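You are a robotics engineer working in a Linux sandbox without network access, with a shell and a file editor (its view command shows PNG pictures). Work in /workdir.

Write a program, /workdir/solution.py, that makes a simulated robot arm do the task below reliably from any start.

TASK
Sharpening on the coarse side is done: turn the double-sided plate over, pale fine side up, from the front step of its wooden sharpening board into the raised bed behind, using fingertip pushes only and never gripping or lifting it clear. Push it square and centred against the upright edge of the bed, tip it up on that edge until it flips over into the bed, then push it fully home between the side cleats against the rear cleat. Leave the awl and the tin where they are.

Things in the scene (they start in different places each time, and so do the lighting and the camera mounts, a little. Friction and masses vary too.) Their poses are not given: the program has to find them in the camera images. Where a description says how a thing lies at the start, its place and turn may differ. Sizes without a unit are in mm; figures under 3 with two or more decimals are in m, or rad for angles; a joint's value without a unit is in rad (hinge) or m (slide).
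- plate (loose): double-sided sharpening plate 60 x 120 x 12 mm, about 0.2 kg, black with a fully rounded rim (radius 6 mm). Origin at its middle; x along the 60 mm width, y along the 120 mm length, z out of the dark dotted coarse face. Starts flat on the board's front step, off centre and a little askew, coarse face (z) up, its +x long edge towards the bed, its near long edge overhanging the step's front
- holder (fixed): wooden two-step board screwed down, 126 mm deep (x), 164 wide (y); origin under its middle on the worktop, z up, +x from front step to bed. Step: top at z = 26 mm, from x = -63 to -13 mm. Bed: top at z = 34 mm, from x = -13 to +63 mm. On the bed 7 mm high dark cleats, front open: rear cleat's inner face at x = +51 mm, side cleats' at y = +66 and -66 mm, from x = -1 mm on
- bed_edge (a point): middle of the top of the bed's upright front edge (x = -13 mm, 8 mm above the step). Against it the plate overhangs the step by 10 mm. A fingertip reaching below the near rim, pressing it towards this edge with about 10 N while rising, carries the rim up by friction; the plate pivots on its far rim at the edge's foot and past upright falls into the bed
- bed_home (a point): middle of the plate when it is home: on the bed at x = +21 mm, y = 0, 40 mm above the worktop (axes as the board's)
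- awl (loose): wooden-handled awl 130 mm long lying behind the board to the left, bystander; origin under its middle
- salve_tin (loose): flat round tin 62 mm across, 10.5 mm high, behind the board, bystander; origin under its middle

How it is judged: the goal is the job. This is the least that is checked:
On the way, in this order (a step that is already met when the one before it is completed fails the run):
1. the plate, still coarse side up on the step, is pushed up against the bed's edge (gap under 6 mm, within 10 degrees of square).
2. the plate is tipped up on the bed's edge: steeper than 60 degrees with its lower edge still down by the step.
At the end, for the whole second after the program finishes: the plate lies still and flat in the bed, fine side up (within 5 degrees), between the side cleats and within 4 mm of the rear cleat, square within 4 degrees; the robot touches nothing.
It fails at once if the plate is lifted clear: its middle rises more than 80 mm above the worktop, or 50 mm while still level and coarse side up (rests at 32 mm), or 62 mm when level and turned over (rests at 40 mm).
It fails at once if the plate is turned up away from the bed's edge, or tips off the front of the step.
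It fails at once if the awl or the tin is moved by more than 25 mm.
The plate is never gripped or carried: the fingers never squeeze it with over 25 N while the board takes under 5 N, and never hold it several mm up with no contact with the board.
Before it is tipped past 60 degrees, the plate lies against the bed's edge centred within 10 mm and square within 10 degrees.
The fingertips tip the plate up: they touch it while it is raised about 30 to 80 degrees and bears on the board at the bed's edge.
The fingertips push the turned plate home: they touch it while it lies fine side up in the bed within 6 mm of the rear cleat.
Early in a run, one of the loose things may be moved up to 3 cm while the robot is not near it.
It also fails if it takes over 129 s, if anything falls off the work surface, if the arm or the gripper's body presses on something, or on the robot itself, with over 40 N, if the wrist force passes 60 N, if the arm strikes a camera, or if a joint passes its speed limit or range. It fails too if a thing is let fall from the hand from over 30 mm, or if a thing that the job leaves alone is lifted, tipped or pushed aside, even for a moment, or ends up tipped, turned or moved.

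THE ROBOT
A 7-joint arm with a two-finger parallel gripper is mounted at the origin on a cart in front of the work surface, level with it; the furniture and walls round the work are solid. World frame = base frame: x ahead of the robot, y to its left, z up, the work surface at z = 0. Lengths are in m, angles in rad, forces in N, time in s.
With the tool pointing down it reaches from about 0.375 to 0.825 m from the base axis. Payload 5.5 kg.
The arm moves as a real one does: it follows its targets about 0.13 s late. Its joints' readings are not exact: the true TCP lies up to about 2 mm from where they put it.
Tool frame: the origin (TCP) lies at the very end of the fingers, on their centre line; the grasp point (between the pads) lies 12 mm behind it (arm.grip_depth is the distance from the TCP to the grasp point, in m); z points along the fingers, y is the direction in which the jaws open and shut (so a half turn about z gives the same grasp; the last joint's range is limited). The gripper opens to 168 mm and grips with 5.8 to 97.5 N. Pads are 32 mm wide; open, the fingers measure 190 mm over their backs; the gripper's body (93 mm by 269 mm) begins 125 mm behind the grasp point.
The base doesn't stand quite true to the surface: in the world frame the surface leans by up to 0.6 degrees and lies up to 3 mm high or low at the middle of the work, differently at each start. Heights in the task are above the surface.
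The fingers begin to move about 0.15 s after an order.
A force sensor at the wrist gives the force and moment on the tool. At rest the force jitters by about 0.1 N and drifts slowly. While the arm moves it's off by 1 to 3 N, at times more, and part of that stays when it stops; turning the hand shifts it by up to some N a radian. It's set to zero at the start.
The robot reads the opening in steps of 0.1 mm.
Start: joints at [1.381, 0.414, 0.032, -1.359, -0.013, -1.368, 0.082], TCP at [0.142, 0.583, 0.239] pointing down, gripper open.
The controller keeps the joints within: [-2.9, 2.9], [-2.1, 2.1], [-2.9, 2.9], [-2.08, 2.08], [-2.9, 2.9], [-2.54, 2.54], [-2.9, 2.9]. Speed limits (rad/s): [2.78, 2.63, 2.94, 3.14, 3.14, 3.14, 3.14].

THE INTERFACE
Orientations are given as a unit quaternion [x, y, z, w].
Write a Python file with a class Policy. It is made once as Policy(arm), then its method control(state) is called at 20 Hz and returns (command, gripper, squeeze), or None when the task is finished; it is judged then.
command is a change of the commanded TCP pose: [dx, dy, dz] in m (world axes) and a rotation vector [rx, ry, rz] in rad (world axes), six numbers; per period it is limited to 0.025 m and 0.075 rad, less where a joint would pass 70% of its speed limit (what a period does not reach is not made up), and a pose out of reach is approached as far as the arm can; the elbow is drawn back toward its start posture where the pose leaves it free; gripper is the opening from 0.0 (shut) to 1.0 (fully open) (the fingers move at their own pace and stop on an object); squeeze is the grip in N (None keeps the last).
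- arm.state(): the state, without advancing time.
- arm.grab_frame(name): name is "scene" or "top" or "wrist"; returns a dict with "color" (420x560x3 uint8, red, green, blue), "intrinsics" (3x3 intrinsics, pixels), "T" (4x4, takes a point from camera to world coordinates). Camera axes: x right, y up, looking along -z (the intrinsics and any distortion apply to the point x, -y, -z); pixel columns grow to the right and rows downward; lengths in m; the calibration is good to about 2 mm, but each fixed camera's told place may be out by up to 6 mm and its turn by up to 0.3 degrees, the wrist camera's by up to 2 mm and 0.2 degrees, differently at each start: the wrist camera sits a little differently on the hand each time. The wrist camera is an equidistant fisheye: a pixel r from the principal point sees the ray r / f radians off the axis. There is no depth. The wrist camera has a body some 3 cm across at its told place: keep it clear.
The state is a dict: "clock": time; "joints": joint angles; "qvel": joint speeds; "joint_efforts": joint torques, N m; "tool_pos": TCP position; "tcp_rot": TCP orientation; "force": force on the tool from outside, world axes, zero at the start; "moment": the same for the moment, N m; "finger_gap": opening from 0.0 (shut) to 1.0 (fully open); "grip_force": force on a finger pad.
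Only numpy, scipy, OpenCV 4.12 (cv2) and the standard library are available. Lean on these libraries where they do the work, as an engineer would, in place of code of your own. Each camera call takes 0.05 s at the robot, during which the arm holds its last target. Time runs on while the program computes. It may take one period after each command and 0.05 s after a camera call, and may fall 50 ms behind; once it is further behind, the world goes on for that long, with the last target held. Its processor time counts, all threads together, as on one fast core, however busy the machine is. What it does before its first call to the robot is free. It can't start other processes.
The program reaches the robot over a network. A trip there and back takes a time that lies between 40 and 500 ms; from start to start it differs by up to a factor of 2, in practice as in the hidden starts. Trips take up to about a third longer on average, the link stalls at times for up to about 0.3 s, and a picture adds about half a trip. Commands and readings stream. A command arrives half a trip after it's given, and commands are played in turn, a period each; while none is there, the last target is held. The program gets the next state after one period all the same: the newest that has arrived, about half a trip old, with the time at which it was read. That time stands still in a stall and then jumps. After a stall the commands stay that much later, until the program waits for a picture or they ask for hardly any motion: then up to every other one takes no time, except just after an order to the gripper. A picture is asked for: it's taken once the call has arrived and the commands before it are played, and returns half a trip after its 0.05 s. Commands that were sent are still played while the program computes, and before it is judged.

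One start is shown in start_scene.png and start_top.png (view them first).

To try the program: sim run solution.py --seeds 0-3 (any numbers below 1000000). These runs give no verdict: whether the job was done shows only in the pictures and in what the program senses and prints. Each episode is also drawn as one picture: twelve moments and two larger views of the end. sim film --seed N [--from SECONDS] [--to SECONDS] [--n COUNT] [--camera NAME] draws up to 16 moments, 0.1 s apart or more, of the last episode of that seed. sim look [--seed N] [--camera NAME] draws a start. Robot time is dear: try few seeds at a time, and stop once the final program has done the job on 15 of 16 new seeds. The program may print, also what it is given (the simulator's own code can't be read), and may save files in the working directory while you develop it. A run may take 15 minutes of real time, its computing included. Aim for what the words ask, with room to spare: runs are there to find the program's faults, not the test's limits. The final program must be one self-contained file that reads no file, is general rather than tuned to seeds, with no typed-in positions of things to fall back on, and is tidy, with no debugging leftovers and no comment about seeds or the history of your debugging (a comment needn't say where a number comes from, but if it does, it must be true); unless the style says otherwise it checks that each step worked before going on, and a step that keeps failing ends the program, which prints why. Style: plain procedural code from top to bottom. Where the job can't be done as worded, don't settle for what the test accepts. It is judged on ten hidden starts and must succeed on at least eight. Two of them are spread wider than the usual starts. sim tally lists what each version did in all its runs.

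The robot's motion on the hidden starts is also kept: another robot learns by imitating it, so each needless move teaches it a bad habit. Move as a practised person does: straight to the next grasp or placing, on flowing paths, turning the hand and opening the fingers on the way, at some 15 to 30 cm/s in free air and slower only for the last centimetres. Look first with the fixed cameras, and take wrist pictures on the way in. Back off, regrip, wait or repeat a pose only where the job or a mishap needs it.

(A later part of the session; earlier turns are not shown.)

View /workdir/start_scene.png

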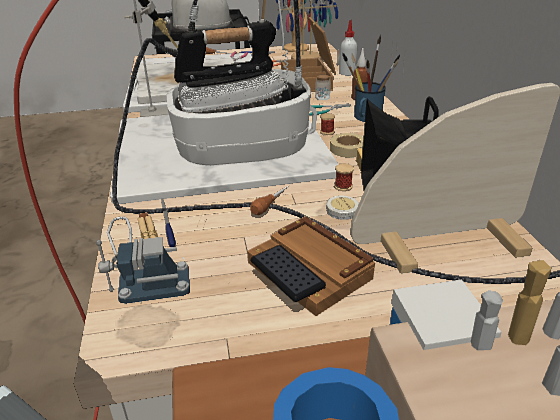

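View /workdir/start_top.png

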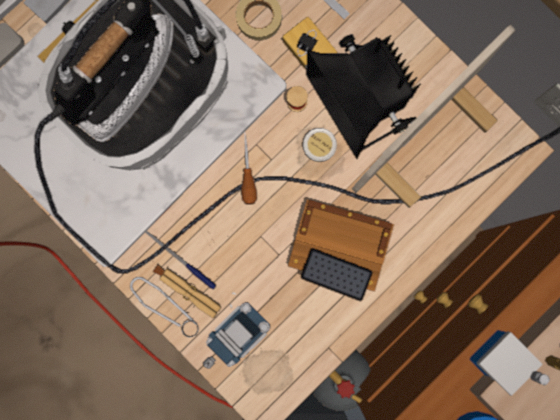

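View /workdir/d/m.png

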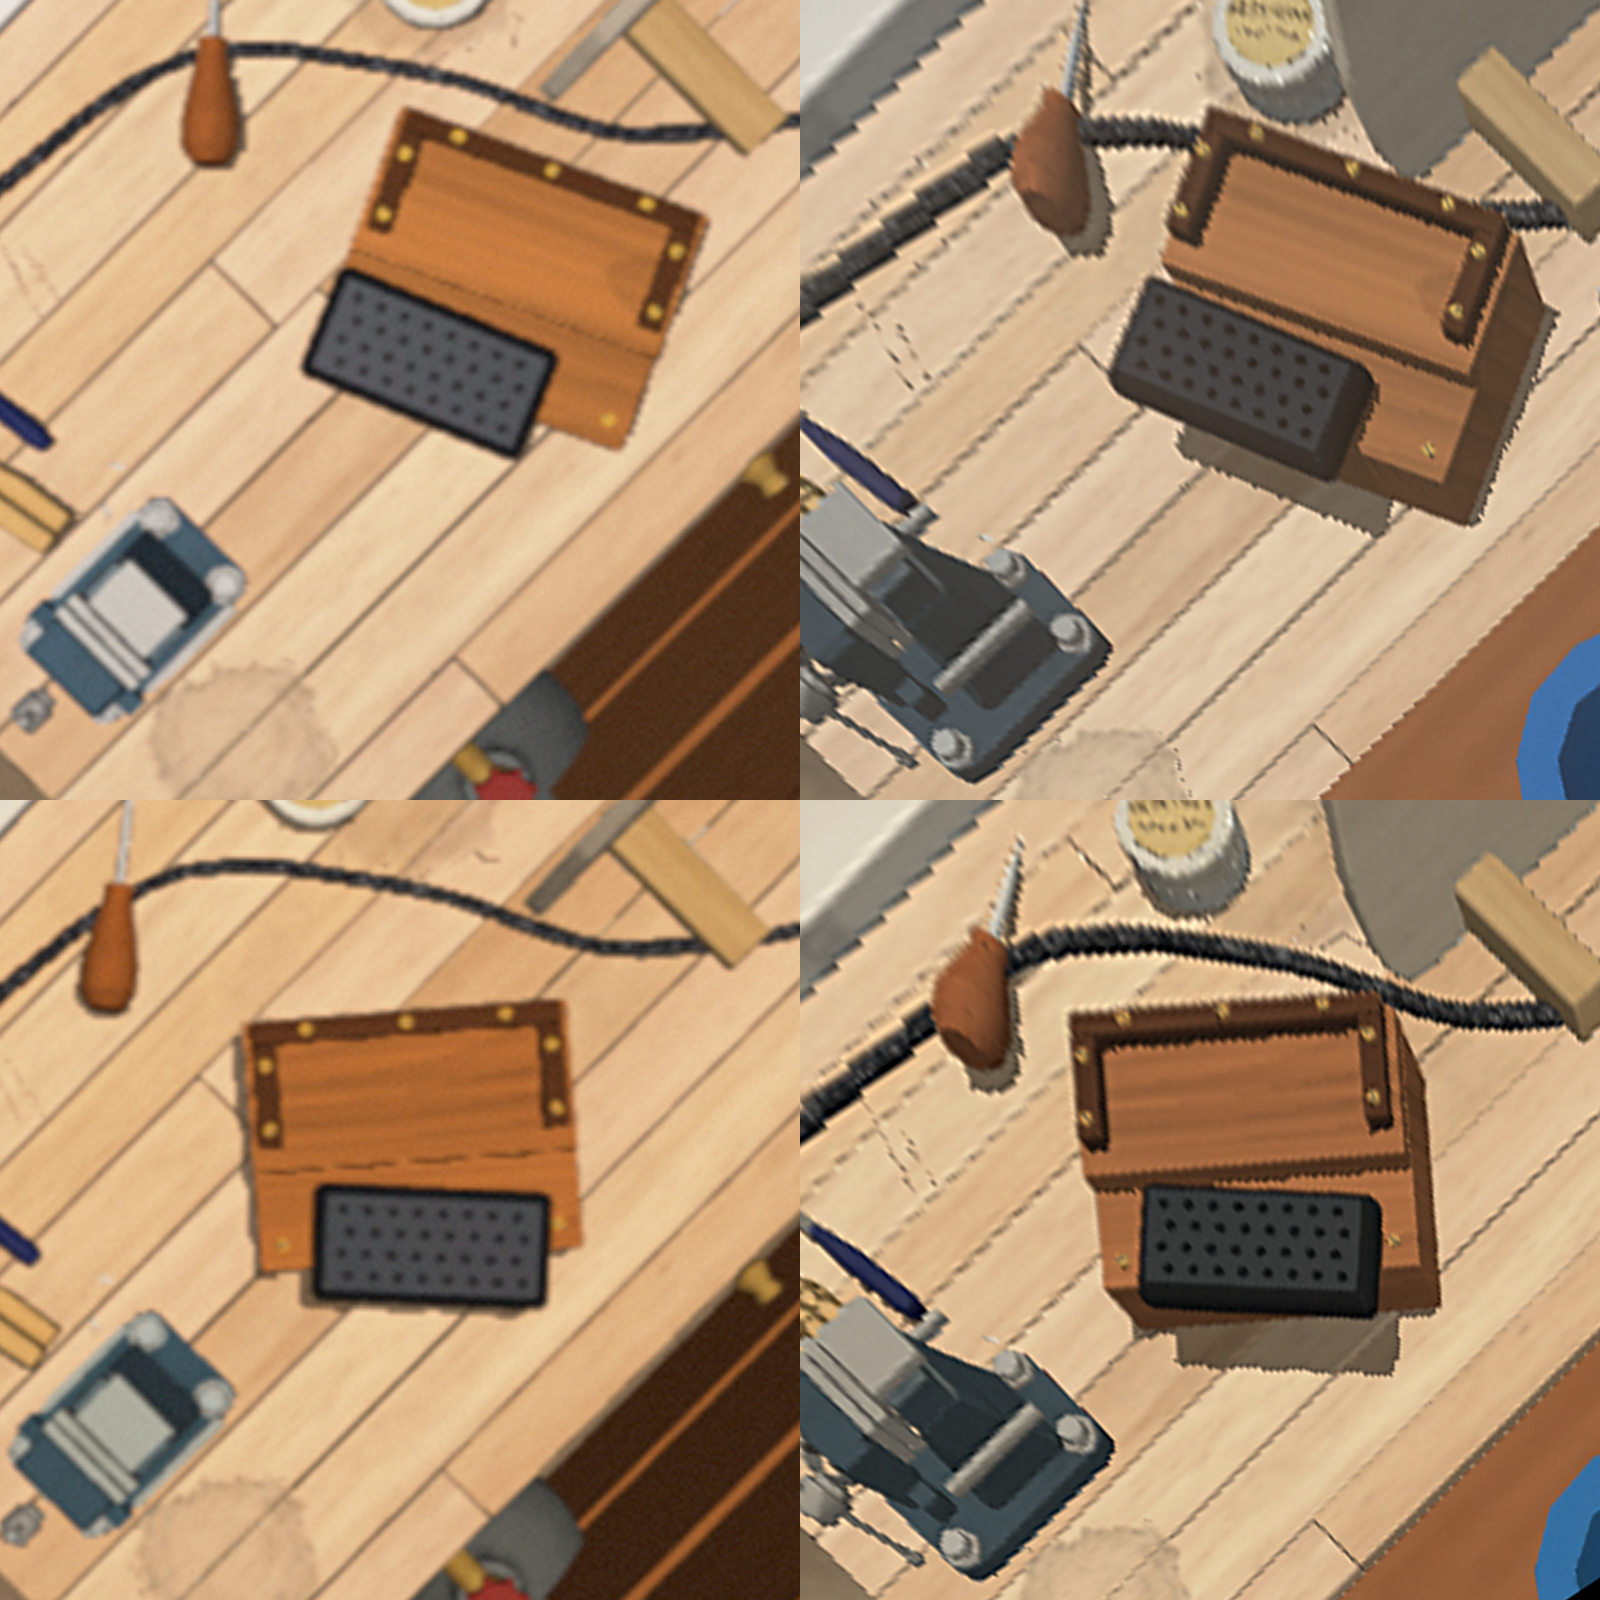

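```bash
cd /workdir; cat > probe.py <<'E'
import numpy as np, pickle
from scipy.spatial.transform import Rotation as R
O=np.array([.561,-.057,0]);B=R.from_euler('z',-19.8,degrees=True)
DOWN=R.from_euler('x',180,degrees=True)
class Policy:
    def __init__(s, arm):
        s.arm=arm; st=arm.state(); s.p=st['tool_pos'].copy(); s.r=R.from_quat(st['tcp_rot']); s.g=1.; s.log=[]; s.pics=[]; s.gen=s.run()
    def mv(s,p,tilt,T,wait=0.):
        p=O+B.apply(np.array(p)/1e3); r=B*R.from_euler('y',-tilt,degrees=True)*DOWN
        n=int(T*20);u=np.linspace(0,1,n+1);u=u*u*(3-2*u);dp=p-s.p;dr=(r*s.r.inv()).as_rotvec()
        for d in np.diff(u):
            s.p=s.p+dp*d
            yield np.r_[dp*d,dr*d]
        s.r=r
        for i in range(int(wait*20)): yield np.zeros(6)
    def pic(s,names=('wrist',)):
        for n in names: s.pics.append((n,s.arm.grab_frame(n),s.arm.state()))
    def run(s):
        yield from s.mv([-50,0,160],0,4,.6); s.pic()
        s.g=.4
        yield from s.mv([-50,0,90],0,1,1); s.pic(('wrist','scene','top'))
        s.g=0
        yield from s.mv([-80,0,60],0,1,1); s.pic(('wrist','scene'))
        s.g=.4
        yield from s.mv([-80,0,60],20,1.5,.6); s.pic(('wrist','scene'))
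        yield from s.mv([-80,0,60],35,1.5,.6); s.pic(('wrist','scene'))
        s.g=0
        yield from s.mv([15,0,60],0,2,.6)
        yield from s.mv([15,0,42],0,.7,.6)
        f0=s.st['force'].copy()
        for i in range(150):
            if abs(s.st['force'][2]-f0[2])>6: break
            s.p[2]-=.00015; yield np.r_[0,0,-.00015,0,0,0]
        for i in range(15): yield np.zeros(6)
        s.pic()
        yield from s.mv([-45,-64,55],0,.01) if 0 else s.mv([15,0,37.5],0,.5,.5)
        yield from s.mv([27,0,37.5],0,.5,.5)
        f0=s.st['force'].copy(); d=B.apply([.00015,0,0])
        for i in range(150):
            if np.linalg.norm(s.st['force']-f0)>7: break
            s.p+=d; yield np.r_[d,0,0,0]
        for i in range(15): yield np.zeros(6)
        s.pic(('wrist','scene'))
        yield from s.mv([15,0,60],0,.7,.5)
        pickle.dump((s.log,s.pics),open('/workdir/d/probe.pkl','wb'))
    def control(s,st):
        s.st=st; s.log.append((st,s.p.copy()))
        c=next(s.gen,None)
        return None if c is None else (c,s.g,20)
E
sim run probe.py --seeds 0; ls pics
```

```text
seed 0: ran (37.98 s)
  peaks (forces smoothed over 0.04 s; joint_speed as a share of its limit): {'wrist_N': 19.47, 'joint_speed': 0.69}
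seed 0 drawn, picture: /workdir/pics/film_3_0.png
1 run
film_3_0.png
look_1.png
look_10.png
look_2.png
look_3.png
look_4.png
look_5.png
look_6.png
look_7.png
look_8.png
look_9.png
```

```bash
cd /workdir; cat > an.py <<'E'
import pickle,numpy as np,cv2
from scipy.spatial.transform import Rotation as R
np.set_printoptions(precision=2,suppress=True,linewidth=200)
log,pics=pickle.load(open('d/probe.pkl','rb'))
O=np.array([.561,-.057,0]);B=R.from_euler('z',-19.8,degrees=True)
I=[p[1]['color'][...,::-1] for p in pics]
while len(I)%3: I.append(I[0]*0)
cv2.imwrite('d/m.png',np.vstack([np.hstack(I[i:i+3]) for i in range(0,len(I),3)]))
for n,f,st in pics:
  if n=='wrist':
    r=R.from_quat(st['tcp_rot']); print(r.inv().apply(f['T'][:3,3]-st['tool_pos'])*1e3,(r.inv()*R.from_matrix(f['T'][:3,:3])).as_euler('xyz',degrees=True),st['joints'],st['finger_gap'])
for i,(st,p) in enumerate(log):
  if i%4==0: print(i,round(st['clock'],2),B.inv().apply(p-O)*1e3,B.inv().apply(st['tool_pos']-O)*1e3,B.inv().apply(st['force']),round(st['finger_gap'],2),st['joints'][[1,3,5]])
E
python3 an.py
```

View /workdir/d/m.png

View /workdir/pics/film_3_0.png

```text
[  81.22    3.29 -237.01] [166.81   0.03  90.07] [ 0.25  0.39 -0.32 -1.64  0.13 -1.13  0.24] 0.9998151240458016
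[  81.      3.45 -236.79] [166.75   0.03  90.07] [ 0.15  0.43 -0.19 -1.75  0.1  -0.97  0.27] 0.3997793416030535
[  80.97    3.37 -236.81] [166.75   0.01  90.07] [ 0.16  0.42 -0.17 -1.86  0.09 -0.87  0.29] 0.0029341603053435117
[  80.92    2.89 -236.93] [166.75  -0.05  90.03] [ 0.87  0.54 -0.85 -2.07  0.57 -0.43  0.02] 0.3997793416030535
[  81.03    3.39 -236.88] [166.75  -0.    90.07] [ 1.1   1.16 -1.42 -2.08  1.62 -0.8  -0.71] 0.3997793416030535
[  80.99    3.36 -236.81] [166.75   0.03  90.07] [ 0.05  0.69 -0.13 -1.44  0.09 -1.09  0.27] 0.0029341603053435117
[  80.97    3.4  -236.84] [166.75   0.01  90.07] [-0.08  0.7   0.05 -1.38 -0.04 -1.13  0.34] 0.0029341603053435117
0 0.0 [-610.53  459.98  238.  ] [-610.53  459.98  238.  ] [0. 0. 0.] 1.0 [ 0.41 -1.36 -1.37]
4 0.07 [-606.46  456.65  237.43] [-610.53  459.98  238.  ] [-0.04  0.01 -0.15] 1.0 [ 0.41 -1.36 -1.37]
8 0.28 [-594.83  447.11  235.81] [-610.53  459.99  238.  ] [ 0.11 -0.15  0.11] 1.0 [ 0.41 -1.36 -1.37]
12 0.47 [-576.47  432.04  233.26] [-606.93  455.24  236.34] [-0.43  0.31 -0.49] 1.0 [ 0.41 -1.37 -1.36]
16 0.68 [-552.23  412.15  229.89] [-591.78  444.18  235.67] [-1.41  0.27  0.3 ] 1.0 [ 0.39 -1.41 -1.35]
20 0.88 [-522.94  388.11  225.81] [-571.51  428.16  233.23] [-0.62 -0.34 -0.48] 1.0 [ 0.36 -1.46 -1.33]
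24 1.08 [-489.45  360.63  221.15] [-545.98  407.37  229.68] [-0.39  1.26  0.42] 1.0 [ 0.32 -1.52 -1.3 ]
28 1.28 [-452.6   330.38  216.02] [-515.82  382.57  225.56] [-0.59  0.06  0.31] 1.0 [ 0.29 -1.58 -1.28]
32 1.48 [-413.22  298.07  210.54] [-483.13  355.88  221.1 ] [0.63 0.99 0.68] 1.0 [ 0.25 -1.64 -1.25]
36 1.68 [-372.16  264.38  204.83] [-445.69  325.16  215.77] [ 0.69 -0.05 -0.4 ] 1.0 [ 0.22 -1.7  -1.23]
40 1.88 [-330.26  229.99  199.  ] [-405.88  292.69  210.31] [ 1.95 -0.08 -0.39] 1.0 [ 0.19 -1.75 -1.21]
44 2.08 [-288.36  195.61  193.17] [-366.42  260.29  204.78] [ 1.73 -0.24 -0.37] 1.0 [ 0.18 -1.78 -1.19]
48 2.28 [-247.31  161.91  187.46] [-322.88  224.45  198.9 ] [2.45 0.86 0.4 ] 1.0 [ 0.17 -1.81 -1.17]
52 2.48 [-207.93  129.6   181.98] [-280.97  190.78  195.09] [ 1.68 -1.17 -0.02] 1.0 [ 0.18 -1.82 -1.15]
56 2.68 [-171.07   99.36  176.85] [-242.24  154.66  187.44] [ 1.92 -1.25 -1.26] 1.0 [ 0.2  -1.82 -1.14]
60 2.88 [-137.58   71.87  172.19] [-203.5   122.58  181.91] [ 3.14 -2.33  0.2 ] 1.0 [ 0.24 -1.8  -1.13]
64 3.08 [-108.29   47.84  168.11] [-168.78   93.89  177.07] [ 2.41 -0.39  0.8 ] 1.0 [ 0.27 -1.77 -1.13]
68 3.27 [-84.05  27.94 164.74] [-135.6    65.99  172.64] [ 3.26 -1.58  0.46] 1.0 [ 0.31 -1.74 -1.13]
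72 3.48 [-65.69  12.88 162.18] [-105.68   40.04  169.16] [ 3.04 -1.98 -0.54] 1.0 [ 0.35 -1.7  -1.12]
76 3.68 [-54.06   3.33 160.57] [-80.14  20.45 165.74] [ 3.21 -2.39  0.15] 1.0 [ 0.38 -1.67 -1.13]
80 3.88 [-50.  -0. 160.] [-63.11   7.24 163.44] [ 3.44 -2.39  0.2 ] 1.0 [ 0.4  -1.64 -1.13]
84 4.08 [-50.  -0. 160.] [-53.07   2.95 160.92] [ 3.36 -2.58 -0.11] 1.0 [ 0.41 -1.63 -1.13]
88 4.28 [-50.  -0. 160.] [-50.03   0.48 159.48] [ 2.89 -2.44 -0.57] 1.0 [ 0.42 -1.62 -1.13]
92 4.48 [-50.  -0. 160.] [-48.92   1.47 160.53] [ 2.89 -1.97 -0.05] 1.0 [ 0.41 -1.63 -1.13]
96 5.11 [-50.    -0.   152.72] [-50.32   0.27 160.7 ] [ 2.71 -2.47  0.09] 1.0 [ 0.39 -1.64 -1.13]
100 5.3 [-50.    -0.   135.36] [-49.89  -0.12 159.99] [ 3.17 -2.42  0.28] 1.0 [ 0.39 -1.64 -1.13]
104 5.5 [-50.    -0.   114.64] [-49.47   1.06 152.08] [ 2.42 -2.78  0.5 ] 0.79 [ 0.39 -1.66 -1.11]
108 5.71 [-50.    -0.    97.28] [-49.56   0.41 132.82] [ 3.6  -3.07  0.85] 0.52 [ 0.41 -1.68 -1.06]
112 5.91 [-50.  -0.  90.] [-50.24  -0.21 110.78] [ 3.29 -2.51 -0.05] 0.4 [ 0.43 -1.71 -1.02]
116 6.11 [-50.  -0.  90.] [-50.4    0.01  95.11] [ 2.96 -2.23 -0.29] 0.4 [ 0.45 -1.73 -0.98]
120 6.31 [-50.  -0.  90.] [-50.38   0.29  89.96] [ 2.63 -2.54 -0.14] 0.4 [ 0.45 -1.74 -0.97]
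124 6.51 [-50.  -0.  90.] [-50.57   0.05  88.91] [ 2.59 -2.5   0.01] 0.4 [ 0.45 -1.74 -0.97]
128 6.71 [-50.  -0.  90.] [-50.09   0.27  90.14] [ 2.83 -2.14  0.16] 0.4 [ 0.44 -1.74 -0.97]
132 6.9 [-50.  -0.  90.] [-49.98   0.32  90.51] [ 2.63 -2.48  0.24] 0.4 [ 0.44 -1.75 -0.97]
136 8.34 [-53.12  -0.    86.88] [-49.95   0.31  90.58] [ 2.69 -2.09  0.15] 0.4 [ 0.43 -1.75 -0.97]
140 8.54 [-60.56  -0.    79.44] [-50.12   0.01  90.12] [ 3.35 -2.35  0.17] 0.4 [ 0.43 -1.75 -0.96]
144 8.74 [-69.44  -0.    70.56] [-54.56   0.36  85.73] [ 3.51 -2.1   0.45] 0.17 [ 0.43 -1.77 -0.95]
148 8.94 [-76.88  -0.    63.12] [-62.13  -1.6   78.01] [ 2.73 -3.13 -0.1 ] 0.01 [ 0.42 -1.8  -0.92]
152 9.14 [-80.  -0.  60.] [-71.03  -1.18  69.3 ] [ 3.13 -2.07  0.51] 0.0 [ 0.42 -1.83 -0.9 ]
156 9.34 [-80.  -0.  60.] [-77.89  -0.35  62.68] [ 2.97 -1.96 -0.26] 0.0 [ 0.42 -1.85 -0.88]
160 9.54 [-80.  -0.  60.] [-79.88   0.18  60.64] [ 3.   -2.31 -0.39] 0.0 [ 0.42 -1.86 -0.87]
164 9.73 [-80.  -0.  60.] [-79.9    1.17  60.66] [ 2.9  -2.37 -0.03] 0.0 [ 0.42 -1.86 -0.87]
168 9.94 [-80.  -0.  60.] [-80.43   1.94  60.51] [ 2.92 -2.14 -0.07] 0.0 [ 0.42 -1.86 -0.87]
172 10.14 [-80.  -0.  60.] [-80.34   1.43  60.48] [ 2.8  -2.09  0.02] 0.0 [ 0.42 -1.86 -0.87]
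176 11.22 [-80.  -0.  60.] [-79.98   0.3   60.54] [ 2.7  -2.17 -0.29] 0.0 [ 0.42 -1.86 -0.87]
180 11.42 [-80.  -0.  60.] [-79.55   0.07  60.36] [ 3.21 -2.7  -0.09] 0.0 [ 0.42 -1.87 -0.86]
184 11.61 [-80.  -0.  60.] [-79.61   0.65  59.63] [ 2.85 -2.18  0.11] 0.21 [ 0.4  -1.89 -0.83]
188 11.82 [-80.  -0.  60.] [-79.79   0.35  60.5 ] [ 3.11 -2.74  0.18] 0.39 [ 0.37 -1.94 -0.77]
192 12.02 [-80.  -0.  60.] [-80.09   0.88  60.69] [ 3.16 -2.7  -0.15] 0.4 [ 0.34 -2.01 -0.67]
196 12.21 [-80.  -0.  60.] [-79.85   1.79  62.  ] [ 2.83 -2.76  0.78] 0.4 [ 0.34 -2.06 -0.58]
200 12.42 [-80.  -0.  60.] [-80.07   2.16  63.17] [ 2.08 -2.07  0.5 ] 0.4 [ 0.4  -2.07 -0.49]
204 12.61 [-80.  -0.  60.] [-81.09   2.2   61.91] [ 2.35 -1.82  0.76] 0.4 [ 0.48 -2.07 -0.45]
208 12.82 [-80.  -0.  60.] [-80.74   0.81  61.62] [ 2.55 -2.39  0.57] 0.4 [ 0.53 -2.07 -0.43]
212 13.02 [-80.  -0.  60.] [-80.91   1.68  61.06] [ 3.26 -2.28  0.82] 0.4 [ 0.54 -2.07 -0.43]
216 14.04 [-80.  -0.  60.] [-80.06   0.2   60.47] [ 2.57 -2.03  0.95] 0.4 [ 0.54 -2.07 -0.43]
220 14.24 [-80.  -0.  60.] [-79.98   0.27  60.52] [ 2.75 -2.04  1.07] 0.4 [ 0.54 -2.07 -0.43]
224 14.44 [-80.  -0.  60.] [-79.55  -0.63  60.6 ] [ 3.08 -2.21  0.69] 0.4 [ 0.56 -2.07 -0.43]
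228 14.64 [-80.  -0.  60.] [-77.19  -0.47  61.62] [ 3.73 -2.61  1.05] 0.4 [ 0.61 -2.07 -0.43]
232 14.84 [-80.  -0.  60.] [-80.06   0.9   60.77] [ 3.52 -2.66  1.38] 0.4 [ 0.75 -2.07 -0.51]
236 15.04 [-80.  -0.  60.] [-81.95  -7.41  60.14] [ 0.52 -2.43  0.82] 0.4 [ 1.06 -2.07 -0.81]
240 15.24 [-80.  -0.  60.] [-69.97 -11.55  60.92] [ 2.84 -2.   -0.56] 0.4 [ 1.18 -2.07 -0.87]
244 15.44 [-80.  -0.  60.] [-62.75   7.87  66.82] [ 2.93 -1.79  2.04] 0.4 [ 1.16 -2.07 -0.84]
248 15.64 [-80.  -0.  60.] [-56.7   12.03  69.09] [ 3.29 -2.27  1.3 ] 0.4 [ 1.16 -2.07 -0.81]
252 15.84 [-80.  -0.  60.] [-55.39  10.55  68.27] [ 2.47 -2.08  1.01] 0.4 [ 1.16 -2.07 -0.8 ]
256 16.04 [-80.  -0.  60.] [-55.49   9.98  67.97] [ 2.62 -2.41  1.37] 0.4 [ 1.16 -2.08 -0.8 ]
260 17.07 [-77.34   0.    60.  ] [-55.62   9.65  67.78] [ 2.25 -2.    1.25] 0.4 [ 1.16 -2.08 -0.8 ]
264 17.27 [-70.12   0.    60.  ] [-56.13   8.88  67.64] [ 2.52 -2.05  1.1 ] 0.4 [ 1.16 -2.08 -0.8 ]
268 17.47 [-59.48   0.    60.  ] [-53.82   9.85  67.  ] [ 2.4  -2.13  0.69] 0.19 [ 1.16 -2.05 -0.82]
272 17.68 [-46.56   0.    60.  ] [-43.86   9.03  67.59] [ 1.43 -1.84  0.74] 0.01 [ 1.16 -1.98 -0.88]
276 17.88 [-32.5   0.   60. ] [-32.05   7.97  68.01] [ 2.68 -1.6   0.71] 0.0 [ 1.16 -1.89 -0.95]
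280 18.07 [-18.44   0.    60.  ] [-19.05   6.09  66.6 ] [ 2.39 -1.79  1.03] 0.0 [ 1.14 -1.77 -1.02]
284 18.27 [-5.52  0.   60.  ] [-5.01  7.7  66.65] [ 3.04 -2.24  0.84] 0.0 [ 1.1  -1.65 -1.08]
288 18.48 [ 5.12  0.   60.  ] [ 8.35  7.59 66.55] [ 3.03 -2.21 -0.18] 0.0 [ 1.07 -1.53 -1.14]
292 18.68 [12.34  0.   60.  ] [21.19  7.38 66.12] [ 3.35 -2.13  0.24] 0.0 [ 1.06 -1.41 -1.21]
296 18.88 [15.  0. 60.] [31.49  7.04 65.66] [ 2.81 -1.65 -0.24] 0.0 [ 1.04 -1.31 -1.27]
300 19.07 [15.  0. 60.] [38.19  6.71 65.12] [ 2.99 -2.76 -0.55] 0.0 [ 1.03 -1.25 -1.3 ]
304 19.27 [15.  0. 60.] [37.91  7.16 65.26] [ 1.18 -2.69 -0.62] 0.0 [ 1.   -1.23 -1.3 ]
308 19.48 [15.  0. 60.] [39.4   9.31 67.11] [ 2.68 -2.42 -0.51] 0.0 [ 0.96 -1.24 -1.28]
312 19.68 [15.    0.   56.43] [39.15  9.7  67.85] [ 2.85 -2.3  -0.27] 0.0 [ 0.93 -1.26 -1.26]
316 19.88 [15.    0.   49.08] [39.34  9.56 67.62] [ 2.58 -2.61  0.04] 0.0 [ 0.9  -1.27 -1.24]
320 20.07 [15.  0. 43.] [39.39  9.57 63.18] [ 3.06 -2.07 -0.22] 0.0 [ 0.88 -1.28 -1.22]
324 20.27 [15.  0. 42.] [39.06  9.48 55.71] [ 3.06 -2.6  -0.11] 0.0 [ 0.87 -1.3  -1.19]
328 20.48 [15.  0. 42.] [38.95  9.41 50.11] [ 2.88 -2.27 -0.28] 0.0 [ 0.85 -1.32 -1.17]
332 20.68 [15.  0. 42.] [39.36  9.51 49.91] [ 3.11 -2.18 -0.23] 0.0 [ 0.83 -1.33 -1.16]
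336 20.88 [15.   0.  41.7] [39.39  9.6  50.03] [ 3.09 -2.4   0.07] 0.0 [ 0.82 -1.34 -1.15]
340 21.07 [15.   0.  41.1] [39.28  9.56 49.83] [ 3.01 -2.15 -0.31] 0.0 [ 0.8  -1.35 -1.15]
344 21.27 [15.   0.  40.5] [39.3   9.56 49.44] [ 2.88 -2.01  0.1 ] 0.0 [ 0.79 -1.36 -1.14]
348 21.47 [15.   0.  39.9] [39.26  9.55 48.81] [ 2.72 -2.33 -0.15] 0.0 [ 0.78 -1.36 -1.13]
352 21.68 [15.   0.  39.3] [39.27  9.55 48.21] [ 2.83 -2.31 -0.28] 0.0 [ 0.77 -1.37 -1.13]
356 21.88 [15.   0.  38.7] [39.28  9.56 47.62] [ 2.9  -2.42 -0.36] 0.0 [ 0.76 -1.38 -1.12]
360 22.07 [15.   0.  38.1] [39.28  9.56 47.01] [ 2.8  -2.31 -0.02] 0.0 [ 0.75 -1.39 -1.12]
364 22.27 [15.   0.  37.5] [39.28  9.56 46.42] [ 2.71 -2.31 -0.07] 0.0 [ 0.74 -1.4  -1.11]
368 22.48 [15.   0.  36.9] [39.28  9.56 45.82] [ 3.12 -2.09 -0.09] 0.0 [ 0.73 -1.4  -1.11]
372 22.67 [15.   0.  36.3] [39.28  9.56 45.24] [ 2.71 -2.51  0.  ] 0.0 [ 0.73 -1.41 -1.1 ]
376 22.88 [15.   0.  35.7] [39.29  9.56 44.65] [ 2.46 -1.87  2.3 ] 0.0 [ 0.72 -1.42 -1.1 ]
380 23.07 [15.   0.  35.4] [39.34  9.55 44.49] [ 0.93 -1.94 10.27] 0.0 [ 0.71 -1.42 -1.1 ]
384 23.27 [15.   0.  35.4] [39.36  9.53 44.39] [-1.15 -1.42 17.44] 0.0 [ 0.71 -1.43 -1.1 ]
388 23.47 [15.   0.  35.4] [39.37  9.53 44.39] [-1.48 -1.8  18.44] 0.0 [ 0.7  -1.43 -1.09]
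392 23.68 [15.   0.  35.4] [39.38  9.52 44.4 ] [-1.52 -1.95 18.8 ] 0.0 [ 0.7  -1.43 -1.09]
396 24.29 [15.    0.   35.85] [39.4   9.51 44.43] [-1.31 -1.75 17.67] 0.0 [ 0.69 -1.44 -1.09]
400 24.49 [15.    0.   37.05] [39.41  9.49 44.42] [-1.89 -0.6  18.87] 0.0 [ 0.69 -1.44 -1.09]
404 24.68 [15.   0.  37.5] [39.39  9.51 44.57] [ 0.72 -2.48  8.7 ] 0.0 [ 0.69 -1.45 -1.09]
408 24.88 [15.   0.  37.5] [39.36  9.57 44.94] [ 2.85 -2.07  0.16] 0.0 [ 0.68 -1.45 -1.09]
412 25.09 [15.   0.  37.5] [39.29  9.59 45.26] [ 2.79 -2.09 -0.31] 0.0 [ 0.68 -1.45 -1.09]
416 25.28 [17.59  0.   37.5 ] [39.17  9.54 45.27] [ 2.89 -2.51  0.03] 0.0 [ 0.68 -1.45 -1.09]
420 25.49 [24.41  0.   37.5 ] [39.33  9.57 45.33] [ 2.71 -1.9  -0.24] 0.0 [ 0.68 -1.46 -1.09]
424 25.69 [27.   0.  37.5] [42.9   9.6  45.85] [ 1.26 -2.69 -0.  ] 0.0 [ 0.68 -1.45 -1.09]
428 25.89 [27.   0.  37.5] [50.98  9.92 46.69] [ 3.06 -1.95 -0.  ] 0.0 [ 0.68 -1.43 -1.1 ]
432 26.09 [27.   0.  37.5] [51.52  9.44 44.91] [ 2.68 -2.53 -0.25] 0.0 [ 0.69 -1.43 -1.1 ]
436 26.29 [27.45  0.   37.5 ] [51.93  9.88 44.5 ] [ 2.76 -2.15 -0.38] 0.0 [ 0.69 -1.43 -1.1 ]
440 26.48 [28.05  0.   37.5 ] [52.1   9.9  44.42] [ 2.82 -2.29 -0.01] 0.0 [ 0.69 -1.43 -1.1 ]
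444 26.69 [28.65  0.   37.5 ] [52.32  9.72 45.21] [ 2.68 -2.11 -0.07] 0.0 [ 0.69 -1.43 -1.1 ]
448 26.89 [29.25  0.   37.5 ] [52.56  9.6  45.34] [ 2.71 -2.13 -0.14] 0.0 [ 0.68 -1.43 -1.1 ]
452 26.92 [29.85  0.   37.5 ] [52.61  9.59 45.33] [ 2.79 -2.31 -0.28] 0.0 [ 0.68 -1.43 -1.1 ]
456 27.29 [30.45  0.   37.5 ] [53.19  9.54 45.2 ] [ 2.87 -2.17 -0.31] 0.0 [ 0.68 -1.43 -1.1 ]
460 27.49 [31.05  0.   37.5 ] [53.36  9.43 45.15] [ 2.89 -1.94  0.06] 0.0 [ 0.68 -1.43 -1.1 ]
464 27.69 [31.65  0.   37.5 ] [53.62  9.38 44.94] [ 2.91 -2.18 -0.38] 0.0 [ 0.68 -1.43 -1.11]
468 27.89 [32.25  0.   37.5 ] [53.82  9.16 44.74] [ 2.82 -2.37 -0.14] 0.0 [ 0.68 -1.43 -1.11]
472 28.09 [32.85  0.   37.5 ] [54.53  9.24 44.84] [ 2.91 -2.11 -0.28] 0.0 [ 0.68 -1.43 -1.11]
476 28.29 [33.45  0.   37.5 ] [55.94  9.5  45.31] [ 2.62 -2.11  0.01] 0.0 [ 0.68 -1.43 -1.11]
480 28.49 [34.05  0.   37.5 ] [56.76  9.57 45.52] [ 2.89 -2.42 -0.2 ] 0.0 [ 0.68 -1.43 -1.11]
484 28.69 [34.65  0.   37.5 ] [57.51  9.61 45.72] [ 2.77 -2.25 -0.1 ] 0.0 [ 0.68 -1.43 -1.11]
488 28.89 [35.25  0.   37.5 ] [58.22  9.65 45.93] [ 2.93 -2.24 -0.07] 0.0 [ 0.68 -1.42 -1.11]
492 29.09 [35.85  0.   37.5 ] [58.93  9.68 46.16] [ 2.81 -2.26 -0.2 ] 0.0 [ 0.68 -1.42 -1.11]
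496 29.29 [36.45  0.   37.5 ] [59.64  9.72 46.42] [ 2.91 -2.52 -0.24] 0.0 [ 0.68 -1.42 -1.11]
500 29.48 [37.05  0.   37.5 ] [60.13  9.69 46.19] [ 2.87 -2.12 -0.04] 0.0 [ 0.68 -1.42 -1.11]
504 29.69 [37.65  0.   37.5 ] [60.39  9.58 45.43] [ 2.81 -2.32 -0.41] 0.0 [ 0.69 -1.42 -1.11]
508 29.89 [38.25  0.   37.5 ] [60.98  9.57 45.36] [ 2.83 -2.13 -0.24] 0.0 [ 0.69 -1.42 -1.11]
512 30.09 [38.85  0.   37.5 ] [61.57  9.57 45.35] [ 2.88 -2.31 -0.21] 0.0 [ 0.69 -1.42 -1.11]
516 30.15 [39.45  0.   37.5 ] [61.74  9.57 45.34] [ 2.63 -2.47  0.04] 0.0 [ 0.69 -1.42 -1.11]
520 30.49 [40.05  0.   37.5 ] [62.76  9.57 45.33] [ 2.83 -2.02  0.08] 0.0 [ 0.69 -1.41 -1.12]
524 30.69 [40.65  0.   37.5 ] [63.33  9.56 45.33] [ 2.79 -2.4  -0.04] 0.0 [ 0.69 -1.41 -1.12]
528 30.89 [41.25  0.   37.5 ] [63.94  9.57 45.33] [ 2.61 -2.31  0.08] 0.0 [ 0.69 -1.41 -1.12]
532 31.08 [41.85  0.   37.5 ] [64.51  9.56 45.33] [ 2.82 -2.36 -0.09] 0.0 [ 0.69 -1.41 -1.12]
536 31.29 [42.45  0.   37.5 ] [65.14  9.57 45.33] [ 2.69 -2.08 -0.31] 0.0 [ 0.69 -1.41 -1.12]
540 31.49 [43.05  0.   37.5 ] [65.73  9.57 45.33] [ 2.67 -2.31  0.1 ] 0.0 [ 0.69 -1.41 -1.12]
544 31.69 [43.65  0.   37.5 ] [66.34  9.57 45.33] [ 2.62 -2.04 -0.18] 0.0 [ 0.69 -1.41 -1.12]
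548 31.89 [44.25  0.   37.5 ] [66.94  9.56 45.33] [ 2.78 -2.04 -0.09] 0.0 [ 0.69 -1.4  -1.12]
552 32.08 [44.85  0.   37.5 ] [67.51  9.57 45.33] [ 2.84 -2.1  -0.19] 0.0 [ 0.69 -1.4  -1.12]
556 32.29 [45.45  0.   37.5 ] [68.14  9.56 45.33] [ 2.88 -2.21 -0.18] 0.0 [ 0.7  -1.4  -1.12]
560 32.49 [46.05  0.   37.5 ] [68.74  9.57 45.33] [ 2.76 -1.94 -0.1 ] 0.0 [ 0.7  -1.4  -1.12]
564 32.68 [46.65  0.   37.5 ] [69.31  9.57 45.33] [ 2.77 -2.42  0.07] 0.0 [ 0.7  -1.4  -1.12]
568 32.89 [47.25  0.   37.5 ] [69.94  9.56 45.33] [ 2.73 -2.42  0.14] 0.0 [ 0.7  -1.4  -1.13]
572 33.09 [47.85  0.   37.5 ] [70.54  9.56 45.33] [ 2.79 -2.1   0.01] 0.0 [ 0.7  -1.39 -1.13]
576 33.29 [48.45  0.   37.5 ] [71.13  9.56 45.33] [ 2.69 -2.08  0.05] 0.0 [ 0.7  -1.39 -1.13]
580 33.48 [49.05  0.   37.5 ] [71.71  9.56 45.33] [ 2.73 -1.88  0.01] 0.0 [ 0.7  -1.39 -1.13]
584 33.69 [49.5  0.  37.5] [72.34  9.56 45.33] [ 2.53 -2.02 -0.31] 0.0 [ 0.7  -1.39 -1.13]
588 33.89 [49.5  0.  37.5] [72.93  9.56 45.33] [ 2.92 -2.35  0.13] 0.0 [ 0.7  -1.39 -1.13]
592 34.09 [49.5  0.  37.5] [73.51  9.56 45.32] [ 2.63 -2.17 -0.05] 0.0 [ 0.7  -1.39 -1.13]
596 34.29 [49.5  0.  37.5] [73.62  9.57 45.25] [ 1.76 -2.2   0.44] 0.0 [ 0.7  -1.38 -1.13]
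600 35.33 [47.59  0.   38.75] [73.72  9.56 45.21] [ 0.87 -2.19  0.99] 0.0 [ 0.7  -1.38 -1.13]
604 35.52 [35.92  0.   46.36] [73.72  9.55 45.21] [ 0.88 -2.15  1.07] 0.0 [ 0.7  -1.38 -1.13]
608 35.73 [21.84  0.   55.54] [70.65  8.59 46.07] [ 3.8  -1.91 -0.85] 0.0 [ 0.7  -1.39 -1.13]
612 35.92 [15.  0. 60.] [56.63  8.41 55.55] [ 2.47 -2.3   0.26] 0.0 [ 0.66 -1.43 -1.13]
616 36.12 [15.  0. 60.] [44.58  9.43 65.67] [ 2.36 -2.54  0.15] 0.0 [ 0.63 -1.46 -1.13]
620 36.33 [15.  0. 60.] [39.66  9.95 68.74] [ 2.82 -2.3  -0.56] 0.0 [ 0.62 -1.47 -1.13]
```

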